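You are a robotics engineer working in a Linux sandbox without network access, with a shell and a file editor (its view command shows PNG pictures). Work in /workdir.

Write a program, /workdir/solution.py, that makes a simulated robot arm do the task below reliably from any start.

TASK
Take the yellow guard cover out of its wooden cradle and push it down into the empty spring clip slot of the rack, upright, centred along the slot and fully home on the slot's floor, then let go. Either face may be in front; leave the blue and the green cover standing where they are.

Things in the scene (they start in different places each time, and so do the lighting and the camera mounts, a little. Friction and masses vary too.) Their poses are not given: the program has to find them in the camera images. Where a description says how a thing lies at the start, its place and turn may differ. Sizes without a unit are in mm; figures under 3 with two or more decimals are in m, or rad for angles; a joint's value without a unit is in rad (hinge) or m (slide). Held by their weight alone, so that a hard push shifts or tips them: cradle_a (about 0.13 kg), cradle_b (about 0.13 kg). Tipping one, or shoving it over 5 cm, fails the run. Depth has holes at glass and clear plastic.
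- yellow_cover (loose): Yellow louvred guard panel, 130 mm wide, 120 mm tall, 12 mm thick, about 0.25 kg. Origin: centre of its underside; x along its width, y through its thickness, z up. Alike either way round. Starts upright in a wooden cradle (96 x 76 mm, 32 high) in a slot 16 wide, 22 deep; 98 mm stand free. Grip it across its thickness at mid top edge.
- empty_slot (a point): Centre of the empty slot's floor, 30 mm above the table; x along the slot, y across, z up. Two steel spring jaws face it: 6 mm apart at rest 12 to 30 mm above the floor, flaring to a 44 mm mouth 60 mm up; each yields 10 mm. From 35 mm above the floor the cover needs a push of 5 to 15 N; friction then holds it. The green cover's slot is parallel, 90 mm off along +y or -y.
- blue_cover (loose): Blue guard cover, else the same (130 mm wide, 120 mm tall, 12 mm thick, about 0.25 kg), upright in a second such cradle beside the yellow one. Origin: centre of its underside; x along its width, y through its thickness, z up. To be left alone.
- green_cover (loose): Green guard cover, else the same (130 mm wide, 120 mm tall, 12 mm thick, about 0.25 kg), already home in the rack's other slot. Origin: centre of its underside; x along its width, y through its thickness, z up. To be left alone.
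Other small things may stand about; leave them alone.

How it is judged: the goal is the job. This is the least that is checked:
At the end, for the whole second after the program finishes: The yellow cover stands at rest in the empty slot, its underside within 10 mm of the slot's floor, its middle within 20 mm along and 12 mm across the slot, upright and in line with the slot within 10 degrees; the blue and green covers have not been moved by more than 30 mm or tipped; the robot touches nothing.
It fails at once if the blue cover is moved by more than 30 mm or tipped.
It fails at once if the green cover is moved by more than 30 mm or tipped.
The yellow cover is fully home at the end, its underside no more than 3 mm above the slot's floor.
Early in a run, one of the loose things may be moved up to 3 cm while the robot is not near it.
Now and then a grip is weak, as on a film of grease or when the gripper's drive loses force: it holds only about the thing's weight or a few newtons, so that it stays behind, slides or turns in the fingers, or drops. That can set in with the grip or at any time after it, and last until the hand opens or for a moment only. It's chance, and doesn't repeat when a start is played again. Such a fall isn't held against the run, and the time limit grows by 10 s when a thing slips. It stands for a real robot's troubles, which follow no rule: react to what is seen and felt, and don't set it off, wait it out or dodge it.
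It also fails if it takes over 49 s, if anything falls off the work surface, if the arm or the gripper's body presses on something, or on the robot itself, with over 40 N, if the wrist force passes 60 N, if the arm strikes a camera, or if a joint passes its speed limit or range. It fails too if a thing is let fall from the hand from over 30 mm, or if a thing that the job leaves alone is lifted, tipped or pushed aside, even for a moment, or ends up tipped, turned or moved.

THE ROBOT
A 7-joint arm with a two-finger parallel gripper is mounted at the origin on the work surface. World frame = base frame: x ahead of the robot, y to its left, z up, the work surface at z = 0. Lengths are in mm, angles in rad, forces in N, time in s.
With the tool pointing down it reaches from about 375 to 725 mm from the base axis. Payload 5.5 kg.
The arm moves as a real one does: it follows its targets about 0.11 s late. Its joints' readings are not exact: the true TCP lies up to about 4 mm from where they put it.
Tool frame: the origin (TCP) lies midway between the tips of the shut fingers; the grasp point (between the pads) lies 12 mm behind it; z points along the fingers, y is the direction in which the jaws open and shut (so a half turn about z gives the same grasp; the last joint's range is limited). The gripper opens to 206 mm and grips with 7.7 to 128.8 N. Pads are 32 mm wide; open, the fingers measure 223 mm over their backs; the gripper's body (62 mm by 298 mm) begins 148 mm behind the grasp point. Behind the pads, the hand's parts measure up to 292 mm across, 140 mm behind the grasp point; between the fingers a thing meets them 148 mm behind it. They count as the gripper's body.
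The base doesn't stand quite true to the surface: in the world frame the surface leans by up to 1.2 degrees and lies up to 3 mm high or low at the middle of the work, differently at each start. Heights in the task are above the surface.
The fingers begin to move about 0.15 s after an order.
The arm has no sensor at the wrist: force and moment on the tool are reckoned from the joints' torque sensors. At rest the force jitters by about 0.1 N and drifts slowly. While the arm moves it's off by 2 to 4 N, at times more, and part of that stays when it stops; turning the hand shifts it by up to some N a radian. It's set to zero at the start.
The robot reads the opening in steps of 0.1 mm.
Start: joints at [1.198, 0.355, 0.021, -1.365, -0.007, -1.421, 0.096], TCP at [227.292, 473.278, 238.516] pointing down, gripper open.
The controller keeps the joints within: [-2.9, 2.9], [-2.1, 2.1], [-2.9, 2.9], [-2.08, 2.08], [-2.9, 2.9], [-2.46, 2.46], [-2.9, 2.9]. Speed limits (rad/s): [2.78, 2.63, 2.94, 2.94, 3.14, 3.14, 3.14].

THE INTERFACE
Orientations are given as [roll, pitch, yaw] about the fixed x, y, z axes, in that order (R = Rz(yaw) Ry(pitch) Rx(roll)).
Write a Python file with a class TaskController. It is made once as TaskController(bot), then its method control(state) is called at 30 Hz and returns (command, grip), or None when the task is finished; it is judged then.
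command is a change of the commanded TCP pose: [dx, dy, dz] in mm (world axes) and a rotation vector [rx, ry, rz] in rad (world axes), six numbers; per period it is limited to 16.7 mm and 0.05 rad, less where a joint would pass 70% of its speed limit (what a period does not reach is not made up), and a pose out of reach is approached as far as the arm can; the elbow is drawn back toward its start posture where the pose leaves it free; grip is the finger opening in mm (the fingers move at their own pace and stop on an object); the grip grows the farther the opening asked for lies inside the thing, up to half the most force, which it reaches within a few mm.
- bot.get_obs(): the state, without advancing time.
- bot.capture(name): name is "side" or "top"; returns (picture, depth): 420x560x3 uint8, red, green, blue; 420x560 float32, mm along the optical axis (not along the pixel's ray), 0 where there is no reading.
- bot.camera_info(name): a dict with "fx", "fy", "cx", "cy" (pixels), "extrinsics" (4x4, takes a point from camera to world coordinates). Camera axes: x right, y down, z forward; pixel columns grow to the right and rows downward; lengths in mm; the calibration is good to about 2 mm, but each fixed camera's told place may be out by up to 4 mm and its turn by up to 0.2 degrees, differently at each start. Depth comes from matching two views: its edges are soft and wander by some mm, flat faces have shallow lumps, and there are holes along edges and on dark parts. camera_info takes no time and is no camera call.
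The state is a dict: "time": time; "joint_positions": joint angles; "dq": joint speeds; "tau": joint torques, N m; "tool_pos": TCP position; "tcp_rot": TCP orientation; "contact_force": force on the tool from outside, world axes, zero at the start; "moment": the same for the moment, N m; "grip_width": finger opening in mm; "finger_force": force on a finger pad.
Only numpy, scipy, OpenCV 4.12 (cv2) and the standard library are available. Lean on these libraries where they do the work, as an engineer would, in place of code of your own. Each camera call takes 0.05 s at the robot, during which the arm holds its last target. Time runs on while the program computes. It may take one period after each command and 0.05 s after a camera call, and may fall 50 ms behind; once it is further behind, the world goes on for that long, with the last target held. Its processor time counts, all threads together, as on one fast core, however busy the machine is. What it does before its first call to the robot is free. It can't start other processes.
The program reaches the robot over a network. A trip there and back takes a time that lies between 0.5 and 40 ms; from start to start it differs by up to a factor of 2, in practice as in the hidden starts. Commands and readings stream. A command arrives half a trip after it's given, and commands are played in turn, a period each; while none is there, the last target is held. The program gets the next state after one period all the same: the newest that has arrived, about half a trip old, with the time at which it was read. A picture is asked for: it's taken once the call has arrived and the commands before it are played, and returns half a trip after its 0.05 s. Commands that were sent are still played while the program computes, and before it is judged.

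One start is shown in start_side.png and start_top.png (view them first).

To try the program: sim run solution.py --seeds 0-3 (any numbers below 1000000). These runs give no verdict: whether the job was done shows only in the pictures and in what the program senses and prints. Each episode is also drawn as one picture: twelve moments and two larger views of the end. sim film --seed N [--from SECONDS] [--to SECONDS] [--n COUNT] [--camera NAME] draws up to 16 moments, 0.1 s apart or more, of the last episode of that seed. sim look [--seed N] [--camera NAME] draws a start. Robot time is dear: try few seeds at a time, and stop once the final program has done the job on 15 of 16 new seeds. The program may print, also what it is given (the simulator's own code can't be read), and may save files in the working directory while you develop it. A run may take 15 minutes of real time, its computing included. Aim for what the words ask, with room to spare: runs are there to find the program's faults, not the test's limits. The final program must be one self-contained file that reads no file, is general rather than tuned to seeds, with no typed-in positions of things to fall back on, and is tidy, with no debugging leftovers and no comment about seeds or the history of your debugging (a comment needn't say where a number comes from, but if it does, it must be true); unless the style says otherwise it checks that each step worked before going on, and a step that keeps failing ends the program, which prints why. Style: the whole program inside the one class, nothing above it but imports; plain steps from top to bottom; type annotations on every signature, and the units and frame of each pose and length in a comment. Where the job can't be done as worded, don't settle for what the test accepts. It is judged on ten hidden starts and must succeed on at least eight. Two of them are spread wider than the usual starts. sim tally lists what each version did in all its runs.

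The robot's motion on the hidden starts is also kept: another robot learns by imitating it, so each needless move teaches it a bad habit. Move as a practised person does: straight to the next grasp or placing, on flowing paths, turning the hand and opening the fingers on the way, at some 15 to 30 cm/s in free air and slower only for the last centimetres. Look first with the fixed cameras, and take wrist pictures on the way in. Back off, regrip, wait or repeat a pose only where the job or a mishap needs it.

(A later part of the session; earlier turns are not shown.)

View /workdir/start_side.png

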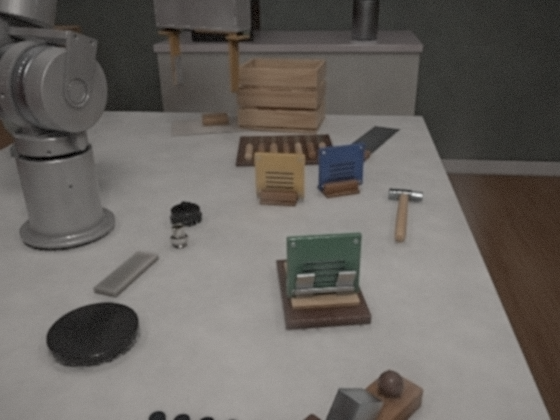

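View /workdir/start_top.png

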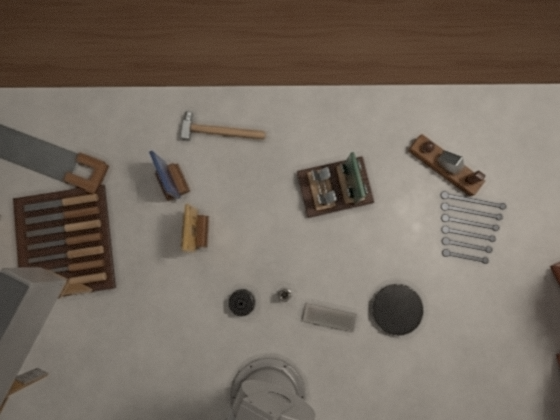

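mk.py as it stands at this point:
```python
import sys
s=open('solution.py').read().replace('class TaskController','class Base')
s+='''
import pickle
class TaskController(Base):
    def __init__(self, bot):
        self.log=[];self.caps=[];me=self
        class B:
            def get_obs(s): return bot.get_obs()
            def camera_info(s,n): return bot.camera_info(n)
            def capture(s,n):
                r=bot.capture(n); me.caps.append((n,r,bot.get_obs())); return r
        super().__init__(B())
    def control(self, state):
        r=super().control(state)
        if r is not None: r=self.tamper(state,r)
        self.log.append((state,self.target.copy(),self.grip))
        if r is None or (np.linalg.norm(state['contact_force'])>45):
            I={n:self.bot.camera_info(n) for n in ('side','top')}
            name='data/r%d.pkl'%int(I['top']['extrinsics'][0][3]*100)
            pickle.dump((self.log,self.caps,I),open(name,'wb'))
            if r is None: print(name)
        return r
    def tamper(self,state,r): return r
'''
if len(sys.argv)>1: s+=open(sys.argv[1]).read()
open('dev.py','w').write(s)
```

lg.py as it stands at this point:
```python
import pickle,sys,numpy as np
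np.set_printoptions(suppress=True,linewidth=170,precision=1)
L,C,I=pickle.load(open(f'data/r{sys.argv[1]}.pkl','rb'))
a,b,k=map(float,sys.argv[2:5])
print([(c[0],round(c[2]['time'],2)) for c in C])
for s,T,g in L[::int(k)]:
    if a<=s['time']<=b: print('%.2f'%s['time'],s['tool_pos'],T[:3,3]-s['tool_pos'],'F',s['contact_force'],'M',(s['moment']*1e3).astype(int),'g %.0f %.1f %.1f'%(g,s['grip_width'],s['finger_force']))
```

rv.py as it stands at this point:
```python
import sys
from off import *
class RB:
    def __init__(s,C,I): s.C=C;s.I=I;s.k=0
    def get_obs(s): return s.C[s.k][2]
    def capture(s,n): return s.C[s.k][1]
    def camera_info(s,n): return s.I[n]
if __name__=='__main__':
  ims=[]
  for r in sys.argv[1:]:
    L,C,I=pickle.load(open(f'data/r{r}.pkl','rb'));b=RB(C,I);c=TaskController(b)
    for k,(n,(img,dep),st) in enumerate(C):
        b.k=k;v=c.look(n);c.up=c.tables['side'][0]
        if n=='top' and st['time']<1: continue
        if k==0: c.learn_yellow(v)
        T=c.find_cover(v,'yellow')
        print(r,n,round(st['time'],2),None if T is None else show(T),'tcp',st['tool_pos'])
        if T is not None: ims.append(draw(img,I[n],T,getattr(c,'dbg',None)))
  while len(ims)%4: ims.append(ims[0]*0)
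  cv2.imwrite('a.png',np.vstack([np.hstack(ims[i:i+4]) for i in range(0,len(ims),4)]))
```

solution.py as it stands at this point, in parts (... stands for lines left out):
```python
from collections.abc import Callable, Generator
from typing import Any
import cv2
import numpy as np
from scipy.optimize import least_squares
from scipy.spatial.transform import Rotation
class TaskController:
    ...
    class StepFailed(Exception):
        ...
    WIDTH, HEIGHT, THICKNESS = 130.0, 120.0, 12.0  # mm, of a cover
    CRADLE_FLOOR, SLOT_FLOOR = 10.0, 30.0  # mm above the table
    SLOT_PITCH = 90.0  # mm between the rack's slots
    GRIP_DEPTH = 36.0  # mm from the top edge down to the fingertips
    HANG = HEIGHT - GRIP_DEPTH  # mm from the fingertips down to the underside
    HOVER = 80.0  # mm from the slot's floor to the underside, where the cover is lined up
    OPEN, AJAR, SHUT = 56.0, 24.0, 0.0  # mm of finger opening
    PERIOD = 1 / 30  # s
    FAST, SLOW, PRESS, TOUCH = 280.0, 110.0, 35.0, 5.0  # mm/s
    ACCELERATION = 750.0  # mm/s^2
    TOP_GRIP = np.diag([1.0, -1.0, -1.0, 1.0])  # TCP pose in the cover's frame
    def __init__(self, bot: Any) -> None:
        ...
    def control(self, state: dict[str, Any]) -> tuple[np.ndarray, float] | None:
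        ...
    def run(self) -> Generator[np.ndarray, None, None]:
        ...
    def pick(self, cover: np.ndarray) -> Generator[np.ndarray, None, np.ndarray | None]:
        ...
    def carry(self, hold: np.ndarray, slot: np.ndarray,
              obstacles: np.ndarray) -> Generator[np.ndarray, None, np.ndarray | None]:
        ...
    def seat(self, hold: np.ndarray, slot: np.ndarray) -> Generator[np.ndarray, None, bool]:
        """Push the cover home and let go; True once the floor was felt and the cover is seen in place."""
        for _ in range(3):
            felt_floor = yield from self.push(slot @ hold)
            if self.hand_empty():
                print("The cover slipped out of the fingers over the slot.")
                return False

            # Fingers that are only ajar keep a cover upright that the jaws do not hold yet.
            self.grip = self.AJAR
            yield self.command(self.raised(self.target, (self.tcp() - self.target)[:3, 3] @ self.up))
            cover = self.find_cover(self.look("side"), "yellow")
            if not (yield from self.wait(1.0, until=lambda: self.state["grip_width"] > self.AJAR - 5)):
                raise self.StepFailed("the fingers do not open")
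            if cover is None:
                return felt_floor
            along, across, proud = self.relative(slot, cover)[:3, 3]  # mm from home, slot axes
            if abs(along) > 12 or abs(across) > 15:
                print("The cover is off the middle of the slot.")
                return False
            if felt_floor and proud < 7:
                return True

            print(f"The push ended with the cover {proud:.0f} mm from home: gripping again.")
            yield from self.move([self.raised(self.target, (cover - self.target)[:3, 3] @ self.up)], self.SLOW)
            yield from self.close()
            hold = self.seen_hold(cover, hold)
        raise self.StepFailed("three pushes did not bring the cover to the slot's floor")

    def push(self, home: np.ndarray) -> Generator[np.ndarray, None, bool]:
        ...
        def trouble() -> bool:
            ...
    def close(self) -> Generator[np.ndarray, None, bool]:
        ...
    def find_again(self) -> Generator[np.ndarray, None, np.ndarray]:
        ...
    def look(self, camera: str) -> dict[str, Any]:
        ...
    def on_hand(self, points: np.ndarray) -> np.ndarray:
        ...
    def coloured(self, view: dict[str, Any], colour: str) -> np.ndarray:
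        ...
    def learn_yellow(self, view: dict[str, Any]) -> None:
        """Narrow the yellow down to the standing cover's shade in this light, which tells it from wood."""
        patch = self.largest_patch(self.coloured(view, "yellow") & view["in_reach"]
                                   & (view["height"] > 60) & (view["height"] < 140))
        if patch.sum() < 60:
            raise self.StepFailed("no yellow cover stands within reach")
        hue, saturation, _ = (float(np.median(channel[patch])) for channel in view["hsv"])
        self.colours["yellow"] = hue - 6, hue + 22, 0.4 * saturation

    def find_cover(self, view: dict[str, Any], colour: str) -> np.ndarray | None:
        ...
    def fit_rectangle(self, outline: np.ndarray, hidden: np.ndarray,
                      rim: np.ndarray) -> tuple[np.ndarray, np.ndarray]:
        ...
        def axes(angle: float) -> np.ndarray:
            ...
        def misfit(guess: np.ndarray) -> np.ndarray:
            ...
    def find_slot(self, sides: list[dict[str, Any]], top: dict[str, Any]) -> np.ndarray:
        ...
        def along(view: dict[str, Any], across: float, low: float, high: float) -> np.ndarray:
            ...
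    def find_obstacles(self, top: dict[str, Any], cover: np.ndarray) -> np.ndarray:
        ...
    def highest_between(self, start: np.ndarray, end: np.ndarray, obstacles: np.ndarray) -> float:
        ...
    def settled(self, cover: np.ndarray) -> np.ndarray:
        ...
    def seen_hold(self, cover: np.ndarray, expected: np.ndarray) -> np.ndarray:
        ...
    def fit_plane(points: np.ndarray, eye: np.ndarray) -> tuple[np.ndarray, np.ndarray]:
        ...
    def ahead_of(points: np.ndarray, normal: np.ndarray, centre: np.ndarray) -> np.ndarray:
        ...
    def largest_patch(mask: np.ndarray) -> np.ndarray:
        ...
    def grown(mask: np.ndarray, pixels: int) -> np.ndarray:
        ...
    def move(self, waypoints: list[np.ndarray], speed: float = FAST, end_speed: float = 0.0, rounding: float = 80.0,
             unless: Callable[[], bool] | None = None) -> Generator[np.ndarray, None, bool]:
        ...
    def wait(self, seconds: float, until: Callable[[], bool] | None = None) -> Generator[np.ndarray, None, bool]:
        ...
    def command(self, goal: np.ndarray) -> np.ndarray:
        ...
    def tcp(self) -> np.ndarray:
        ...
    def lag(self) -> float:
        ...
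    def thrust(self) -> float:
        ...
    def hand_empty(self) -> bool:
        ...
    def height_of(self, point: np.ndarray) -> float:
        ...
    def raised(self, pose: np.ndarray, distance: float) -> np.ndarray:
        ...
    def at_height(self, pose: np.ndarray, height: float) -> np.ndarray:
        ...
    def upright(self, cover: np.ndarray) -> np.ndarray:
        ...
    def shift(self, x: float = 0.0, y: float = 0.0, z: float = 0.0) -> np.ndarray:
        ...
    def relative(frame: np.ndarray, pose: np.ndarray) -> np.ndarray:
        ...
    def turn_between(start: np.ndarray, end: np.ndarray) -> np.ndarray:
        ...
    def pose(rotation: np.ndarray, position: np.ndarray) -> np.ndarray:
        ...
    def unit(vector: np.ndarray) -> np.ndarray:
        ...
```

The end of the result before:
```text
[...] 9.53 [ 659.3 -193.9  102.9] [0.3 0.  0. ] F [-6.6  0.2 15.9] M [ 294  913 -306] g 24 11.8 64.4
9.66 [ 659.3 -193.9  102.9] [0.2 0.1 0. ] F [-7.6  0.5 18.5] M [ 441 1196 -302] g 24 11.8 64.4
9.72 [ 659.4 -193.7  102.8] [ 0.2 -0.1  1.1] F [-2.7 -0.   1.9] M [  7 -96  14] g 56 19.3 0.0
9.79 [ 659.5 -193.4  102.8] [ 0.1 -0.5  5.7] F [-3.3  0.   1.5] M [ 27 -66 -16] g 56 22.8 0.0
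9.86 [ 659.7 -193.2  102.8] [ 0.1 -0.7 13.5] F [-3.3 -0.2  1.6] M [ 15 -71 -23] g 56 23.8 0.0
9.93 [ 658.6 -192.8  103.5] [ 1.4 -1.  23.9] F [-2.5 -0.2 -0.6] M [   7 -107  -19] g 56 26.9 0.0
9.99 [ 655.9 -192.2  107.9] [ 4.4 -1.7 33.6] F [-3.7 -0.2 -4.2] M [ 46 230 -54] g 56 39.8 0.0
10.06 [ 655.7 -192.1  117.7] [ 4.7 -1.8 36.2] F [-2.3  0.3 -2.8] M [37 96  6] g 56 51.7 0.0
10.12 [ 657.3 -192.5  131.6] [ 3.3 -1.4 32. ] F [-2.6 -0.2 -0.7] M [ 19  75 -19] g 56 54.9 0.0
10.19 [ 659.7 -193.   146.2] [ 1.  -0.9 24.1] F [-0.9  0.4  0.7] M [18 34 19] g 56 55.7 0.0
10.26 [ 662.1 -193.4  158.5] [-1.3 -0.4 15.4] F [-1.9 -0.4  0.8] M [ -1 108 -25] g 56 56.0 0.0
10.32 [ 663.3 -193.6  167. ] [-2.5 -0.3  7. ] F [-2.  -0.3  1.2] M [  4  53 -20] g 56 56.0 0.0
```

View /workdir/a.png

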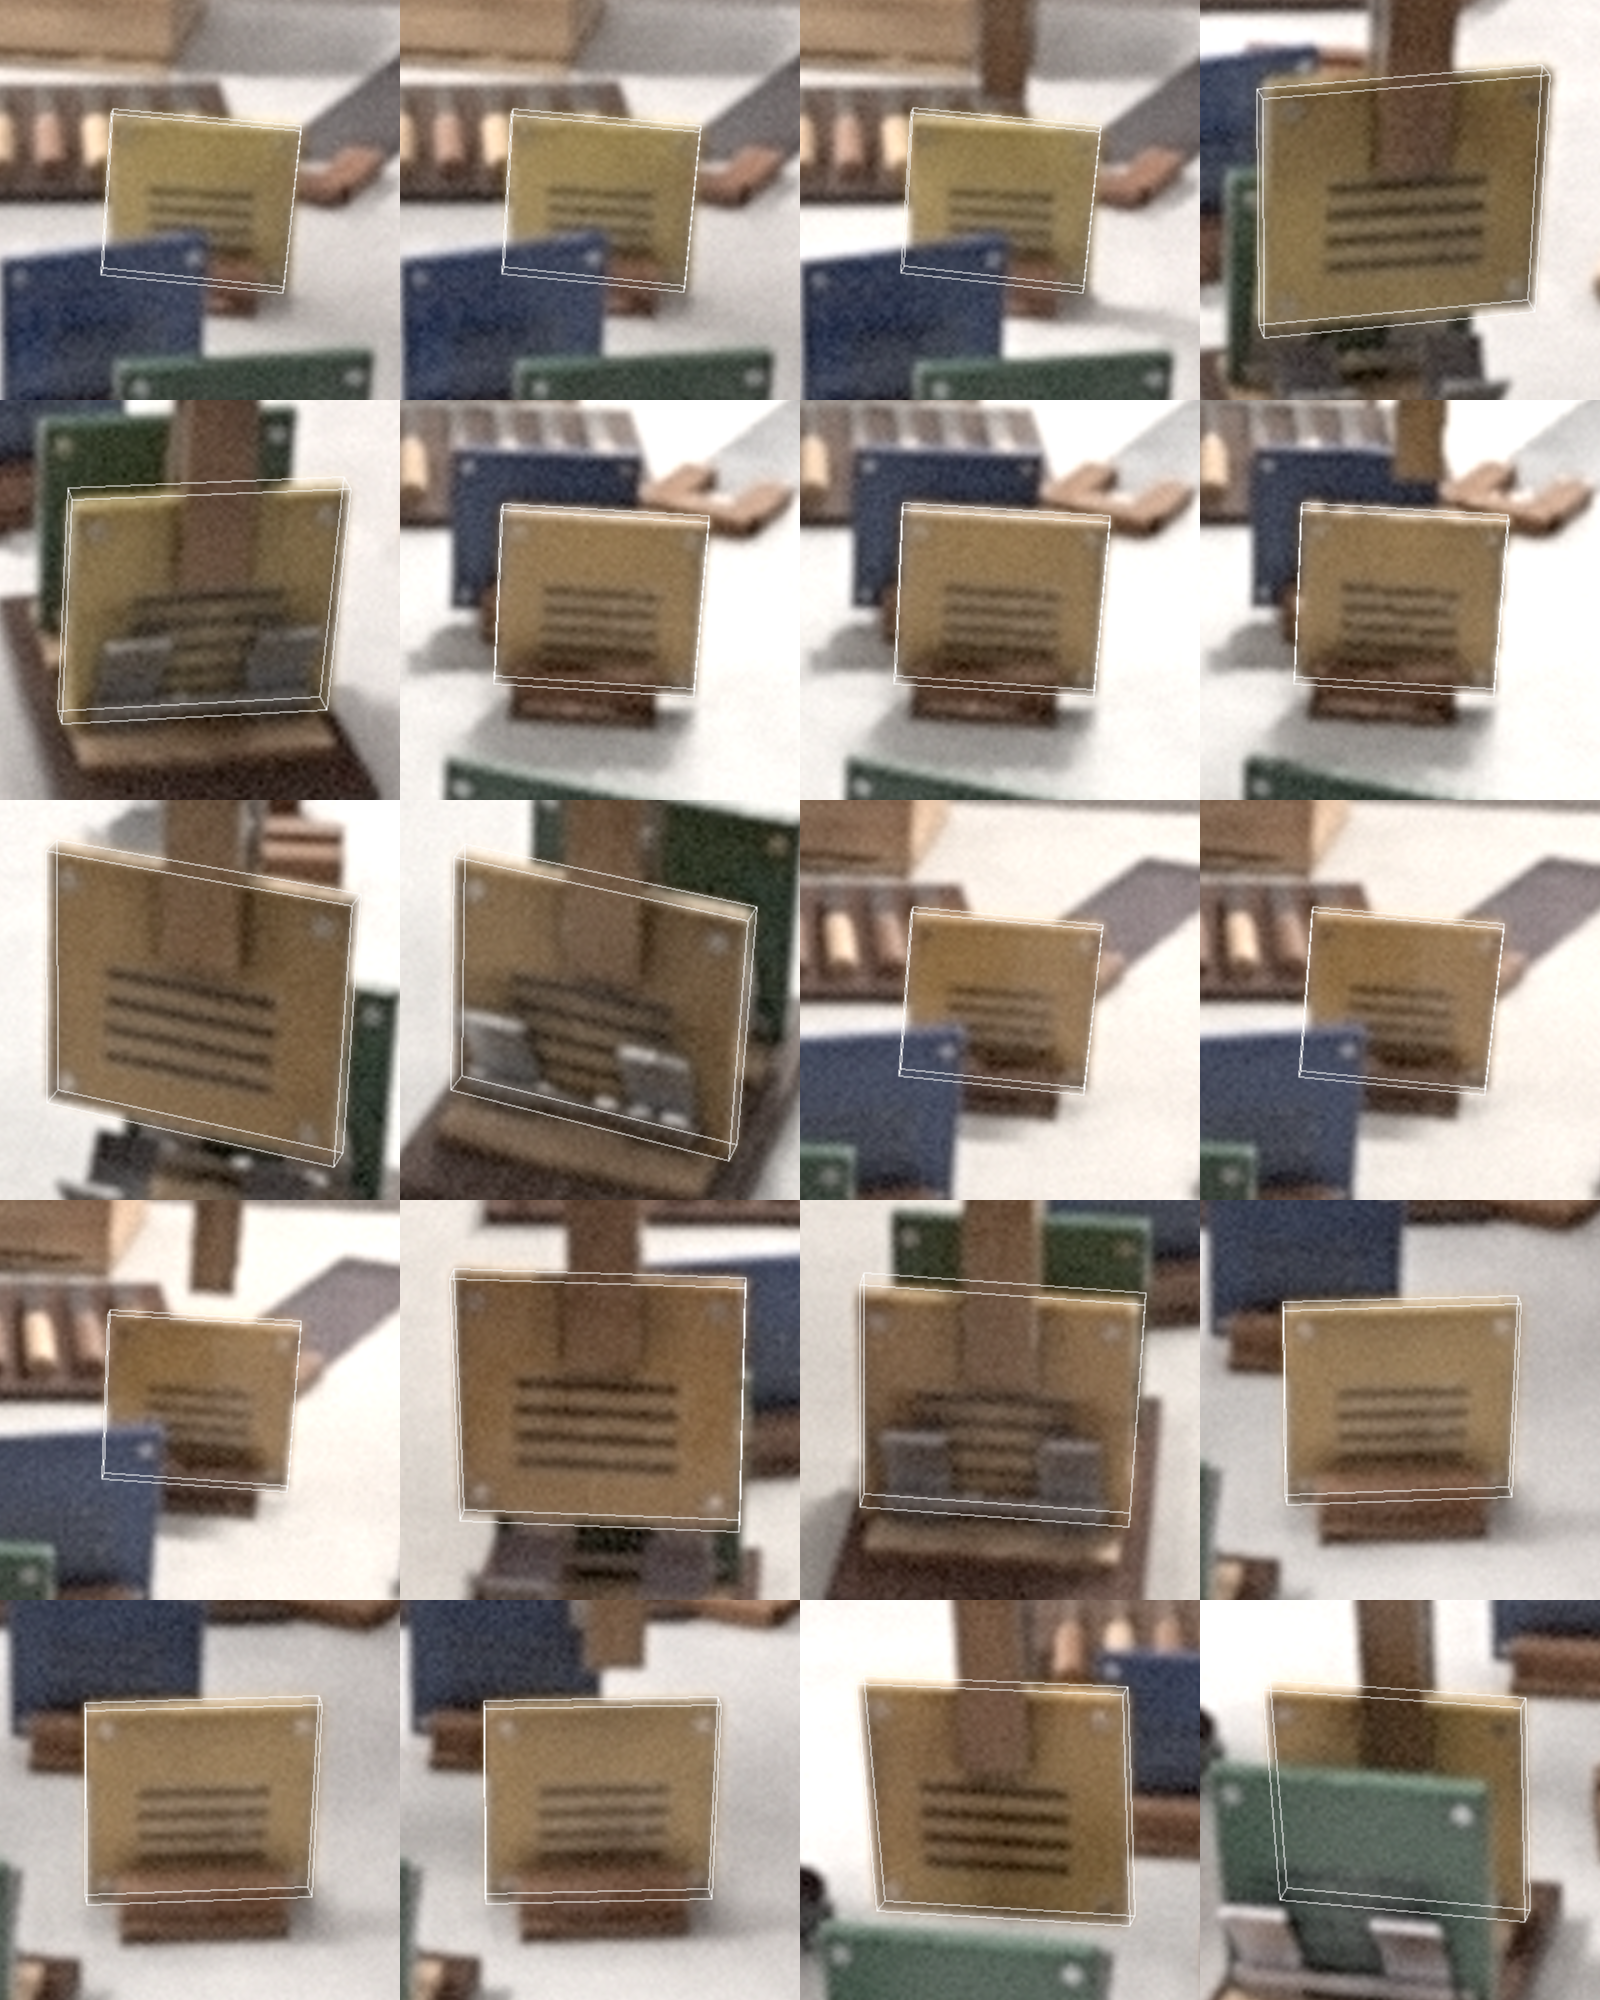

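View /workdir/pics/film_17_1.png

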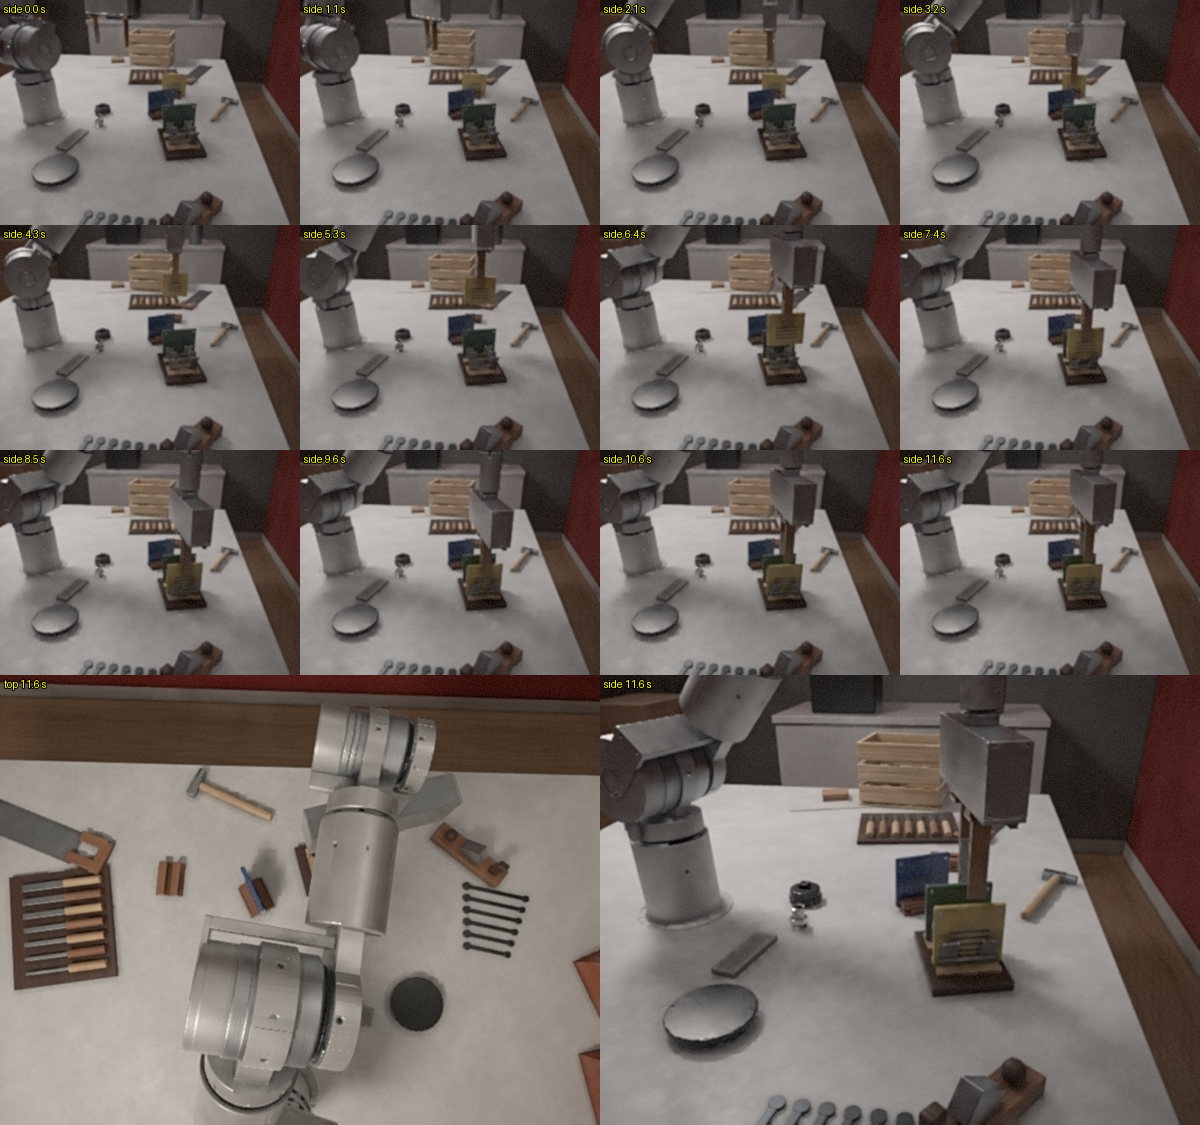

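```bash
cd /workdir; sed -i 's/felt_floor and proud < 7/felt_floor and proud < 10/' solution.py; python3 mk.py dbg.txt; sim run dev.py --seeds 7-16 | grep -v drawn
```

```text
seed 7: ran (11.19 s, 0.07 s of it while the program computed)
  peaks (forces smoothed over 0.04 s; joint_speed as a share of its limit): {'wrist_N': 33.62, 'joint_speed': 0.22}
  printed:
    hold [-2.   2.2 -0.9] exp z -2.2 roll 0.2 yaw -0.6
    t 9.0 push True end -0.3 maxF [ 2.4  3.9 20.3] slide [ 0.5 -1.9  1.4]
    final [2.3 0.7 6.2]
    Done: the yellow cover is home.
    data/r35121.pkl
seed 8: ran (10.4 s, 0.07 s of it while the program computed)
  peaks (forces smoothed over 0.04 s; joint_speed as a share of its limit): {'wrist_N': 28.91, 'joint_speed': 0.21}
  printed:
    hold [ 0.7  0.6 -6.1] exp z -2.1 roll 0.2 yaw -1.0
    t 8.2 push True end 3.0 maxF [ 2.8  2.5 12. ] slide [0.7 1.4 1.4]
    final [ 1.  -2.2  0.5]
    Done: the yellow cover is home.
    data/r38447.pkl
seed 9: ran (10.73 s, 0.07 s of it while the program computed)
  peaks (forces smoothed over 0.04 s; joint_speed as a share of its limit): {'wrist_N': 17.75, 'joint_speed': 0.26}
  printed:
    hold [-2.6 -0.5 -4.5] exp z -2.0 roll -0.9 yaw -0.8
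    t 8.6 push True end 1.0 maxF [ 2.6  2.  15.6] slide [ 0.3 -1.2  2.5]
    final [-1.6  1.4  0.4]
    Done: the yellow cover is home.
    data/r40559.pkl
seed 10: ran (11.67 s, 0.07 s of it while the program computed)
  peaks (forces smoothed over 0.04 s; joint_speed as a share of its limit): {'wrist_N': 19.32, 'joint_speed': 0.23}
  printed:
    hold [-2.4 -2.1 -1.1] exp z -2.0 roll 0.5 yaw -0.1
    t 9.5 push True end 0.1 maxF [ 1.7  2.9 24.7] slide [-0.5  0.7  1.7]
    final [1.7 0.7 5.9]
    Done: the yellow cover is home.
    data/r38857.pkl
seed 11: stopped at 7.77 s: the force at the wrist passed 60 N (7.77 s, 0.07 s of it while the program computed)
  peaks (forces smoothed over 0.04 s; joint_speed as a share of its limit): {'wrist_N': 62.76, 'joint_speed': 0.22}
  printed:
    hold [ 6.3 -3.  -6.1] exp z -1.6 roll 0.1 yaw -0.4
    t 7.7 push True end 4.0 maxF [1.4 1.6 8.4] slide [-0.5  0.   3.4]
seed 12: ran (10.82 s, 0.07 s of it while the program computed)
  peaks (forces smoothed over 0.04 s; joint_speed as a share of its limit): {'wrist_N': 26.35, 'joint_speed': 0.22}
  printed:
    hold [ 1.   2.3 -1.3] exp z -1.7 roll 0.0 yaw 0.3
    t 8.6 push True end -0.3 maxF [ 1.5  1.4 10.7] slide [-0.5 -1.3  1.1]
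    final [ 1.3  1.2 -0.5]
    Done: the yellow cover is home.
    data/r36970.pkl
seed 13: ran (10.9 s, 0.07 s of it while the program computed)
  peaks (forces smoothed over 0.04 s; joint_speed as a share of its limit): {'wrist_N': 37.13, 'joint_speed': 0.22}
  printed:
    hold [-0.6  3.8 -0.9] exp z -1.5 roll -1.3 yaw -0.7
    t 8.8 push True end -0.3 maxF [ 2.6  4.3 18.7] slide [ 1.5 -2.   1.7]
    final [ 1.3  1.7 -0.8]
    Done: the yellow cover is home.
    data/r41418.pkl
seed 14: ran (11.02 s, 0.07 s of it while the program computed)
  peaks (forces smoothed over 0.04 s; joint_speed as a share of its limit): {'wrist_N': 28.18, 'joint_speed': 0.22}
  printed:
    hold [ 1.8  4.8 -3.3] exp z -1.6 roll -0.3 yaw 0.1
    t 8.9 push True end -0.8 maxF [ 2.6  3.9 10.2] slide [-0.7  0.7  1.8]
    final [ 1.2 -0.  -0.6]
    Done: the yellow cover is home.
    data/r39448.pkl
seed 15: ran (10.13 s, 0.06 s of it while the program computed)
  peaks (forces smoothed over 0.04 s; joint_speed as a share of its limit): {'wrist_N': 36.93, 'joint_speed': 0.21}
  printed:
    hold [-1.9  1.8 -4.5] exp z -1.5 roll 0.6 yaw 0.6
    t 8.0 push True end 2.8 maxF [2.1 2.7 8.3] slide [1.  1.6 1.9]
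    final [-0.3 -0.5  1.5]
    Done: the yellow cover is home.
    data/r40024.pkl
seed 16: ran (16.69 s, 0.07 s of it while the program computed)
  peaks (forces smoothed over 0.04 s; joint_speed as a share of its limit): {'wrist_N': 14.8, 'joint_speed': 0.23}
  printed:
    The cover slipped out of the fingers.
    hold [-1.   5.8 -0.8] exp z -1.6 roll 0.0 yaw -0.1
    t 13.5 push False end -8.0 maxF [ 1.5  2.4 10.7] slide [ 0.3  1.8 10.4]
    final [ 1.3 -0.   0.4]
    The push ended with the cover 0 mm from home: gripping again.
    hold [-1.   5.7  1.2] exp z -1.6 roll 0.1 yaw 0.9
    t 14.5 push True end 3.2 maxF [ 4.3  3.5 12.8] slide [-1.2  1.3  6.4]
    final [ 1.5 -0.9  0.1]
    Done: the yellow cover is home.
    data/r36794.pkl
10 run
```

```bash
cd /workdir; ls -t data | head -12; python3 lg.py 36794 3.2 8.6 2 | cut -c1-150; python3 lg.py 36794 10.5 15 3| cut -c1-150; sim film --seed 16 --from 3.4 --to 8 --n 12
```

```text
r36794.pkl
r40024.pkl
r39448.pkl
r41418.pkl
r36970.pkl
r38857.pkl
r40559.pkl
r38447.pkl
r35121.pkl
r38937.pkl
r38027.pkl
r40753.pkl
[('side', 0.06), ('side', 0.12), ('top', 0.18), ('side', 2.88), ('side', 4.81), ('side', 5.01), ('side', 5.21), ('side', 5.84), ('side', 9.41), ('side
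3.25 [528.4  -8.8 138.7] [ -1.9  -2.7 -18.3] F [-1.5  0.2  0.8] M [ -53  351 -207] g 56 56.0 0.0
3.32 [526.   -9.5 129.4] [  0.5  -2.  -16.3] F [-1.7  0.3  0.1] M [  14  338 -171] g 56 56.0 0.0
3.38 [525.  -10.3 121.2] [  1.6  -1.3 -15.3] F [-2.5  0.4  0.8] M [   1  511 -309] g 56 56.0 0.0
3.45 [525.3 -10.9 113.9] [  1.2  -0.8 -14.2] F [-2.6  0.   0.9] M [ -79  586 -351] g 56 56.0 0.0
3.52 [526.1 -11.2 107.1] [  0.5  -0.5 -10.1] F [-2.3  0.4  0.8] M [  -5  548 -367] g 56 56.0 0.0
3.58 [526.1 -11.3 100.9] [ 0.4 -0.4 -3.9] F [-1.4  0.9  0.2] M [  77  365 -281] g 0 56.0 0.0
3.65 [525.1 -11.4  96.8] [ 1.4 -0.3  0.2] F [-1.7  0.3 -0.6] M [ -27  355 -212] g 0 56.0 0.0
3.72 [524.7 -11.5  95.6] [ 1.8 -0.2  1.4] F [-1.8 -0.1  0.7] M [-136  377 -181] g 0 56.0 0.0
3.78 [525.3 -11.5  95.4] [ 1.2 -0.1  1.6] F [-1.3 -0.3  1.5] M [-234  332 -180] g 0 47.3 0.0
3.85 [525.8 -11.6  95.2] [ 0.7 -0.1  1.9] F [-1.7 -0.5  1.2] M [-258  422 -228] g 0 32.3 0.0
3.92 [526.3 -11.4  95.3] [ 0.2 -0.3  1.7] F [-1.6 -0.6  1. ] M [-221  408 -235] g 0 15.7 0.0
3.98 [526.9 -11.4  95.7] [-0.4 -0.3  3.8] F [-1.9  1.8 -3.2] M [ 201  465 -273] g 0 11.8 64.1
4.05 [526.9 -11.4  96.4] [-0.4 -0.2  9. ] F [-2.3 -0.4 -3. ] M [ -69  476 -287] g 0 11.8 64.1
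4.12 [527.8 -11.4  98. ] [-1.2 -0.1 16.5] F [ 0.2 -0.4 -4.3] M [ -28   66 -267] g 0 11.9 39.7
4.18 [525.3 -11.6 101.6] [ 1.3  0.2 25.4] F [-1.3 -0.9 -5.8] M [  10  219 -165] g 0 11.9 34.4
4.25 [522.3 -11.6 109.3] [ 4.3  0.4 33.5] F [-2.7 -0.4 -6.1] M [ 101  340 -192] g 0 11.9 34.1
4.32 [522.5 -11.5 121.2] [ 4.2  0.5 40.1] F [-2.8  0.4 -6.3] M [ 403  471 -378] g 0 11.9 34.1
4.38 [523.4 -11.3 136.7] [ 3.3  0.5 42.3] F [-2.7 -1.1 -3. ] M [  65  470 -338] g 0 6.6 0.0
4.45 [524.4 -11.1 155. ] [ 2.4  0.4 38.7] F [-2.5 -0.8 -1.8] M [  97  414 -267] g 0 1.6 0.0
4.52 [526.2 -10.8 174. ] [ 0.6 -0.2 31.5] F [-2.5 -0.9  0.6] M [ -43  518 -314] g 0 0.4 0.0
4.58 [528.2 -10.5 190.9] [-1.3 -1.3 23.4] F [-2.6 -0.8  0.7] M [  39  569 -383] g 0 0.4 0.0
4.65 [529.4 -10.5 204.4] [-2.4 -2.2 15.8] F [-2.7 -0.4  1.1] M [  36  564 -374] g 0 0.4 0.0
4.72 [529.7 -11.  214.2] [-2.7 -2.3  8.8] F [-1.7 -0.7  0.8] M [  -9  353 -212] g 0 0.4 0.0
4.84 [529.1 -12.7 223.4] [-2.1 -0.6 -0.4] F [-1.9 -0.7  0.2] M [ 135  365 -262] g 56 0.4 0.0
4.91 [528.4 -13.2 223.9] [-1.4 -0.1 -0.9] F [-2.7 -0.7 -1.6] M [ 136  483 -282] g 56 0.4 0.0
5.04 [528.1 -13.2 223.7] [-1.1 -0.1 -0.7] F [-1.8 -0.6 -1. ] M [  87  349 -230] g 56 9.1 0.0
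5.11 [528.1 -12.8 223.6] [-1.2 -0.5 -0.6] F [-2.1 -0.4 -0.9] M [  89  393 -247] g 56 24.2 0.0
5.24 [528.1 -12.7 223.3] [-1.1 -0.8 -2.8] F [-1.9 -0.4 -0.6] M [  32  376 -251] g 56 52.1 0.0
5.31 [527.6 -12.7 223. ] [-0.7 -1.2 -8.3] F [-1.2 -0.5  0.2] M [ -54  271 -183] g 56 55.0 0.0
5.38 [526.  -13.  221.7] [  1.   -1.6 -16.1] F [-2.3 -0.8  2. ] M [-253  399 -122] g 56 55.7 0.0
5.44 [526.4 -13.4 218. ] [  0.5  -2.2 -24.9] F [-1.6 -0.1  3.3] M [-277  381 -160] g 56 56.0 0.0
5.51 [528.  -14.1 211.3] [ -1.1  -2.5 -31.2] F [-0.9 -0.1  3.1] M [-172  300 -173] g 56 56.0 0.0
5.58 [528.  -15.1 201. ] [ -1.2  -2.2 -31. ] F [-1.5  0.1  2.4] M [ -67  383 -240] g 56 56.0 0.0
5.64 [526.7 -16.4 188.1] [  0.1  -1.5 -25.3] F [-2.3  0.2  0.9] M [ -62  570 -355] g 56 56.0 0.0
5.71 [524.5 -17.7 175.8] [  2.3  -0.5 -17.2] F [-2.  -0.2 -0.6] M [-104  453 -250] g 56 56.0 0.0
5.78 [523.  -18.9 166.6] [ 3.9  0.8 -9.2] F [-3.  -0.5 -0.5] M [-206  610 -311] g 56 56.0 0.0
5.91 [524.3 -19.8 159.3] [ 2.7  1.8 -5.6] F [-1.5  0.6  0.6] M [ 132  381 -327] g 56 56.0 0.0
5.97 [525.8 -19.5 158.7] [  1.2   1.7 -11.7] F [-3.5  0.4  0.5] M [  52  672 -367] g 56 56.0 0.0
6.04 [529.1 -19.1 157.4] [ -2.1   1.3 -17.7] F [-2.3  0.7  1.8] M [ 197  496 -369] g 56 56.0 0.0
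6.11 [531.6 -18.4 152.8] [ -4.6   0.6 -20.4] F [-1.4  0.5  2.7] M [   9  448 -362] g 56 56.0 0.0
6.17 [530.9 -18.2 144.8] [ -3.9   0.3 -19.7] F [-1.9  0.2  1.7] M [ -58  514 -354] g 56 56.0 0.0
6.24 [528.2 -18.3 135.4] [ -1.3   0.4 -17.6] F [-2.5  0.1  0.7] M [ -79  585 -340] g 56 56.0 0.0
6.31 [526.  -18.5 126.4] [  0.9   0.5 -16. ] F [-3.2 -0.6  0.5] M [-202  665 -344] g 56 56.0 0.0
6.38 [525.4 -18.3 118.5] [  1.5   0.2 -15.4] F [-3.4 -1.1  1.2] M [-360  779 -401] g 56 56.0 0.0
6.44 [526.  -17.8 111.4] [  0.9  -0.4 -13.2] F [-3.  -0.2  0.8] M [-123  676 -397] g 56 56.0 0.0
6.51 [526.7 -17.2 104.7] [ 0.2 -0.9 -7.6] F [-1.2  0.1  0.9] M [-123  367 -227] g 0 56.0 0.0
6.58 [526.3 -17.1  99.1] [ 0.6 -1.  -2. ] F [-1.8  1.1 -0.4] M [ 149  426 -319] g 0 56.0 0.0
6.64 [525.2 -17.2  96.1] [ 1.7 -1.   0.9] F [-2.5  0.2 -1.2] M [  56  485 -290] g 0 56.0 0.0
6.71 [525.3 -17.2  95.8] [ 1.6 -1.   1.3] F [-1.9  0.1  0.1] M [  26  389 -250] g 0 53.1 0.0
6.78 [525.6 -17.1  95.6] [ 1.3 -1.1  1.4] F [-2.  -0.2  0.3] M [ -29  428 -282] g 0 40.1 0.0
6.84 [525.7 -16.9  95.5] [ 1.2 -1.3  1.5] F [-2.2 -0.2  0.2] M [ -51  482 -311] g 0 24.2 0.0
6.91 [525.9 -16.6  95.4] [ 1.  -1.5  2.5] F [-3.5 -1.4  2.7] M [-137  754 -345] g 0 11.8 63.9
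6.97 [526.1 -16.5  95.4] [ 0.8 -1.6  6.7] F [-3.7 -1.1  4.3] M [-403  866 -300] g 0 11.8 63.9
7.04 [526.4 -16.5  95.8] [ 0.5 -1.5 13.7] F [-2.6 -0.1 -3.8] M [ -22  556 -306] g 0 11.8 63.9
7.11 [526.3 -16.8  98.1] [ 0.7 -1.2 22.3] F [-1.2 -0.9 -6.5] M [  -6  197 -241] g 0 11.8 64.4
7.17 [524.  -17.1 104.2] [ 3.  -0.7 30.3] F [-2.4 -0.4 -7.4] M [ 192  361 -181] g 0 11.8 64.4
7.24 [523.7 -17.1 114.8] [ 3.4 -0.5 37.3] F [-2.9 -0.8 -6.5] M [  97  490 -292] g 0 11.8 64.4
7.31 [524.7 -16.9 128.8] [ 2.3 -0.6 41.9] F [-1.  -0.7 -7.1] M [ 244   87 -137] g 0 11.8 64.4
7.38 [525.4 -16.7 145.8] [ 1.7 -0.6 43.6] F [-2.7 -0.4 -5.8] M [ 219  539 -389] g 0 11.8 64.4
7.44 [526.2 -16.4 164.7] [ 1.  -1.2 43.3] F [-1.9  1.1 -3.9] M [ 362  382 -298] g 0 11.8 64.4
7.51 [527.3 -16.1 184.3] [ 0.1 -4.5 42.1] F [-2.3  0.  -3.5] M [ 181  430 -307] g 0 11.8 64.4
7.58 [527.9 -16.2 203.5] [ -0.3 -11.1  40.1] F [-2.1 -0.1 -3.4] M [  68  425 -252] g 0 11.8 64.4
7.64 [528.3 -17.8 222.2] [ -0.2 -20.6  35.8] F [-2.   2.  -4.2] M [ 565  332 -254] g 0 11.8 64.4
7.71 [529.  -22.6 239.9] [ -0.4 -30.8  28. ] F [-2.   2.7 -3.2] M [ 613  417 -265] g 0 11.8 64.4
7.78 [530.5 -31.7 255.5] [ -1.2 -38.5  17.9] F [-1.8  2.9 -2. ] M [ 606  362 -240] g 0 11.8 64.4
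7.84 [532.5 -45.  268. ] [ -2.6 -42.7   7.4] F [-1.9  1.2 -2.1] M [ 381  391 -282] g 0 11.8 64.4
7.91 [534.6 -60.9 276.9] [ -4.1 -44.6  -1.2] F [-0.7  3.1 -1.3] M [ 736  193 -242] g 0 11.8 64.4
7.97 [535.7 -78.7 281.1] [ -4.5 -44.4  -5.3] F [-2.3  1.7 -0.8] M [ 347  569 -418] g 0 11.8 64.4
8.04 [535.3 -97.9 281.6] [ -3.5 -42.8  -5.6] F [-2.   1.4 -2.2] M [ 372  507 -399] g 0 11.8 64.4
8.11 [ 534.3 -117.1  280.7] [ -1.9 -41.3  -4.6] F [-2.3  0.5 -4.3] M [ 386  482 -371] g 0 11.8 64.4
8.18 [ 533.8 -135.3  279.9] [ -0.8 -40.8  -3.7] F [-3.5  1.1 -3.8] M [ 407  720 -497] g 0 11.8 64.4
8.24 [ 534.3 -152.9  279.8] [ -0.6 -40.9  -3.3] F [-2.3  1.1 -2.6] M [ 267  547 -369] g 0 11.8 64.4
8.31 [ 535.1 -170.6  280. ] [ -0.8 -40.9  -3.5] F [-2.4  3.  -3.2] M [ 702  503 -503] g 0 11.8 64.4
8.38 [ 535.7 -188.7  280.5] [ -0.8 -40.5  -3.7] F [-2.8  1.  -3.8] M [ 403  563 -446] g 0 11.8 64.4
8.44 [ 535.9 -207.3  280.9] [ -0.3 -39.5  -4. ] F [-4.3  2.5 -3.7] M [ 688  890 -732] g 0 11.8 64.4
8.51 [ 535.8 -226.1  281.3] [  0.5 -38.4  -4.2] F [-3.2  1.3 -3.3] M [ 412  650 -494] g 0 11.8 64.4
8.57 [ 535.9 -244.1  281.6] [  0.9 -38.1  -4.5] F [-3.8  1.2 -3.3] M [ 410  754 -546] g 0 11.8 64.4
[('side', 0.06), ('side', 0.12), ('top', 0.18), ('side', 2.88), ('side', 4.81), ('side', 5.01), ('side', 5.21), ('side', 5.84), ('side', 9.41), ('side
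10.54 [ 540.5 -345.2  145.7] [-2.  -2.  -6.1] F [-2.7  1.  -0.3] M [ 105  666 -809] g 0 11.8 64.4
10.64 [ 540.  -345.4  141.7] [-1.5 -1.9 -5.6] F [-2.   0.7 -0.3] M [ -59  492 -739] g 0 11.8 64.4
10.74 [ 539.2 -345.9  137.9] [-0.7 -1.5 -5.3] F [-2.   1.  -0.2] M [  83  479 -711] g 0 11.8 64.4
10.84 [ 538.8 -346.4  134.4] [-0.3 -1.  -5.3] F [-2.8  1.5  0.4] M [ 247  751 -811] g 0 11.8 64.4
10.94 [ 538.7 -346.8  131. ] [-0.2 -0.7 -5.4] F [-3.4  2.4  0.6] M [ 430  891 -906] g 0 11.8 64.4
11.04 [ 538.7 -346.9  127.6] [-0.2 -0.6 -5.1] F [-3.7  2.3 -0. ] M [ 518  905 -951] g 0 11.8 64.4
11.14 [ 538.6 -347.   124.1] [-0.2 -0.5 -2.2] F [-2.6  1.9 -1.1] M [ 481  539 -809] g 0 11.8 64.4
11.24 [ 538.2 -346.8  122. ] [ 0.2 -0.7 -0.6] F [-1.8  1.7 -1.2] M [ 382  365 -742] g 0 11.8 64.4
11.34 [ 538.3 -346.9  121.5] [ 0.2 -0.6 -0.6] F [-2.8  2.2 -1. ] M [ 528  793 -763] g 0 11.8 64.4
11.44 [ 538.5 -347.1  121.1] [-0.  -0.4 -0.6] F [-2.9  2.4 -1. ] M [ 616  772 -781] g 0 11.8 64.4
11.54 [ 538.6 -347.1  120.4] [-0.1 -0.4 -0.4] F [-2.4  2.3 -0.6] M [ 537  621 -795] g 0 11.8 64.4
11.64 [ 538.6 -347.   119.7] [-0.1 -0.5 -0.2] F [-2.2  2.1 -0.8] M [ 508  497 -783] g 0 11.8 64.4
11.74 [ 538.5 -347.   119. ] [-0.1 -0.5 -0.1] F [-2.1  1.9 -0.9] M [ 485  442 -771] g 0 11.8 64.4
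11.84 [ 538.4 -347.   118.4] [-0.  -0.5  0. ] F [-1.9  1.5 -0.8] M [ 372  409 -717] g 0 11.8 64.4
11.94 [ 538.4 -346.9  117.8] [ 0.1 -0.6  0.1] F [-1.9  1.9 -1.1] M [ 480  378 -761] g 0 11.8 64.4
12.04 [ 538.3 -347.1  117.3] [ 0.2 -0.4  0.1] F [-2.9  3.   8.7] M [ 797  640 -809] g 0 11.8 64.4
12.14 [ 538.4 -347.2  117. ] [-0.  -0.3 -0.1] F [-3.1  3.3  9.4] M [ 926  750 -829] g 0 11.8 64.4
12.24 [ 538.6 -347.2  116.5] [-0.1 -0.3 -0. ] F [-2.9  3.2  9.5] M [ 871  692 -843] g 0 11.8 64.4
12.34 [ 538.6 -347.2  115.9] [-0.2 -0.4  0. ] F [-3.1  3.1  9.4] M [ 855  714 -890] g 0 11.8 64.4
12.44 [ 538.6 -347.2  115.4] [-0.2 -0.3  0.1] F [-3.   3.2  9.8] M [ 826  721 -876] g 0 11.8 64.4
12.54 [ 538.6 -347.2  114.8] [-0.2 -0.4  0.1] F [-2.8  3.2  9.8] M [ 846  689 -867] g 0 11.8 64.4
12.64 [ 538.6 -347.2  114.3] [-0.2 -0.3  0.1] F [-3.1  3.2  9.6] M [ 859  740 -900] g 0 11.8 64.4
12.74 [ 538.6 -347.2  113.8] [-0.1 -0.3  0.1] F [-2.9  2.9  9.5] M [ 802  676 -845] g 0 11.8 64.4
12.84 [ 538.6 -347.2  113.3] [-0.1 -0.3  0.1] F [-2.8  2.8  9.4] M [ 786  633 -815] g 0 11.8 64.4
12.94 [ 538.6 -347.2  112.9] [-0.2 -0.3  0.1] F [-2.7  3.   9.6] M [ 824  646 -840] g 0 11.8 64.4
13.04 [ 538.6 -347.2  112.4] [-0.2 -0.3  0. ] F [-2.6  3.   9.3] M [ 851  617 -833] g 0 11.8 64.4
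13.14 [ 538.6 -347.2  111.9] [-0.2 -0.3  0. ] F [-2.5  2.9  9.5] M [ 814  598 -799] g 0 11.8 64.4
13.24 [ 538.6 -347.2  111.5] [-0.2 -0.3 -0. ] F [-2.4  2.8  9.7] M [ 764  606 -777] g 0 11.8 64.4
13.34 [ 538.6 -347.2  111. ] [-0.2 -0.3 -0.1] F [-2.3  2.9  9.9] M [ 790  593 -781] g 0 11.8 64.4
13.44 [ 538.6 -347.2  110.6] [-0.2 -0.3 -0.2] F [-1.8  3.1 10. ] M [ 795  509 -737] g 0 11.8 64.4
13.61 [ 538.6 -347.2  109.9] [-0.2 -0.4  0.5] F [-1.9  3.  13.7] M [ 683  517 -706] g 24 11.8 64.4
13.71 [ 538.5 -347.3  109.8] [-0.1 -0.3  1.7] F [-1.9  1.3  1.7] M [ 164  593 -338] g 24 19.3 0.0
13.81 [ 538.3 -347.1  109.5] [ 0.2 -0.4  8.9] F [-2.4  1.6  0.6] M [ 222  615 -354] g 24 23.4 0.0
13.91 [ 538.1 -346.8  111.8] [ 0.3 -0.7  8.6] F [-2.   1.  -0.5] M [ 251  531 -392] g 0 24.0 0.0
14.01 [ 537.7 -346.4  117.9] [ 0.8 -1.1  2.5] F [-3.   0.9  0.4] M [ 228  556 -293] g 0 24.0 0.0
14.11 [ 540.  -347.8  121.5] [-1.5  0.3 -1.1] F [-2.   0.4  0.6] M [ 205  450 -339] g 0 21.1 0.0
14.21 [ 539.9 -347.7  121.7] [-1.4  0.2 -1.6] F [-1.8  1.   2.3] M [ 245  231 -678] g 0 11.8 64.3
14.31 [ 539.9 -347.8  121.7] [-1.4  0.3 -2.1] F [-2.2  1.6  4.8] M [ 514  376 -733] g 0 11.8 64.3
14.41 [ 539.9 -347.9  121.7] [-1.4  0.4 -2.5] F [-3.5  2.3  8. ] M [ 768  695 -743] g 0 11.8 64.3
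14.51 [ 539.9 -348.   121.7] [-1.4  0.5 -3. ] F [-5.3  3.7 11.3] M [1247 1211 -739] g 0 11.8 64.3
14.68 [ 539.8 -347.8  121.7] [-1.4  0.3 -0. ] F [0.6 0.8 6.3] M [ 204 -558 -756] g 24 11.8 64.3
14.78 [ 538.9 -347.1  121.7] [-0.5 -0.4  0.8] F [-2.8  0.8 -0.1] M [ 210  578 -332] g 56 19.3 0.0
14.88 [ 538.3 -347.   121.7] [ 0.1 -0.4  8.3] F [-1.6  0.4 -0.1] M [ 119  408 -274] g 56 23.4 0.0
14.97 [ 536.2 -345.9  124.2] [ 2.3 -1.3 20.8] F [-2.4  1.  -2.1] M [ 314  431 -318] g 56 26.9 0.0
picture: /workdir/pics/part_0_16.png
```

View /workdir/pics/part_0_16.png

```bash
cd /workdir; cat > ev.py <<'E'
from rv import *
import glob
H=[];Fi=[];P=[]
for f in sorted(glob.glob('data/r*.pkl')):
    L,C,I=pickle.load(open(f,'rb'))
    if len(C)!=6 or C[2][0]!='top': continue
    b=RB(C,I);c=TaskController(b);V=[]
    for b.k in range(6): V.append(c.look(C[b.k][0]))
    c.up=c.tables['side'][0];c.learn_yellow(V[1]);slot=c.find_slot(V[:2],V[2])
    T=[c.find_cover(V[k],'yellow') for k in (1,3,4,5)]
    rise=(C[4][2]['tool_pos']-C[5][2]['tool_pos'])@c.up
    H.append(c.relative(slot,T[2])[2,3]-rise);Fi.append(c.relative(slot,T[3])[:3,3]);P.append([c.height_of(T[1][:3,3])-94,np.linalg.norm((T[1]-T[0])[:2,3])])
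print('hover',np.array(H));print('final\n',np.array(Fi).T);print('pick\n',np.array(P).T)
E
python3 ev.py; sed -i 's/hue - 6, hue + 22/hue - 6, hue + 9/' solution.py; python3 ev.py
```

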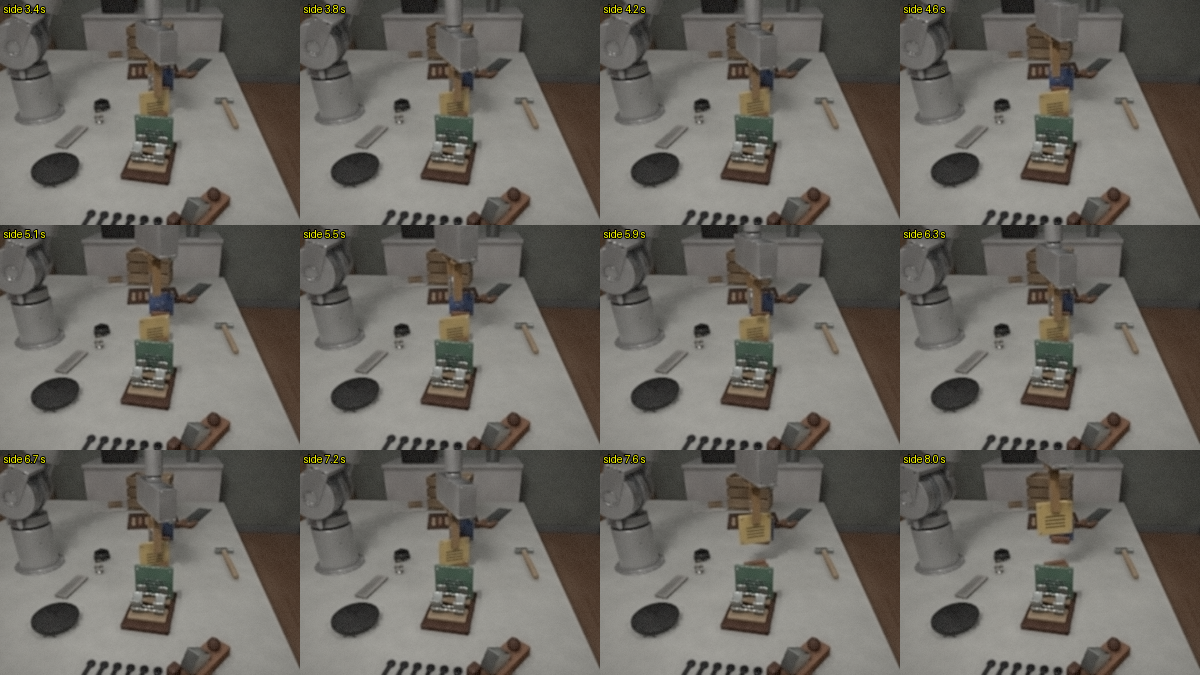

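```text
hover [-1.7  0.3 -0.7 -1.1  0.4  3.  -0.9  2.1  0.9 -0.1  2.8  3.2  1.1 -1.2]
final
 [[ 2.2  1.4  1.3  3.1  0.7  1.   1.8  1.3  1.2 -0.3 -0.2 -1.8  0.9  1.2]
 [ 0.7  0.9  1.2 -0.4  1.8 -2.2  0.7 -0.5 -0.  -0.8 -0.5  1.3  0.6  1.7]
 [ 6.1  3.3 -0.5  4.7 -2.7  0.6  5.9  1.2 -0.6  4.9  1.5  0.2  2.7 -0.9]]
pick
 [[ 2.2  1.  -0.8 -0.   1.2 -0.3  1.4  0.4 -0.4  4.1  0.   2.9  1.5  1.5]
 [ 1.1  0.7  0.8  0.3  0.7  0.7  1.1  1.2  1.3  1.1  1.   0.6  0.5  0.6]]
hover [-1.7  0.3 -0.7 -1.1  0.4  3.  -0.9  2.1  0.9 -0.1  2.8  3.2  1.1 -1.1]
final
 [[ 1.5  1.1  1.1  2.9  0.8  0.9  1.4  1.3  1.2 -0.1  0.1 -1.7  1.   0.9]
 [ 0.7  0.8  1.2 -0.4  2.7 -2.   0.6 -0.4  0.  -0.8 -0.4  1.6  0.6  1.7]
 [ 4.1 -0.2 -1.5  1.6 -1.2  0.4  0.9  1.2 -0.7  3.   1.8  0.1  1.5 -1.6]]
pick
 [[ 2.1  1.  -0.8 -0.   1.2 -0.3  1.4  0.4 -0.4  4.1  0.   2.9  1.5  1.5]
 [ 1.1  0.7  0.8  0.3  0.7  0.7  1.1  1.2  1.3  1.1  1.   0.6  0.5  0.6]]
```

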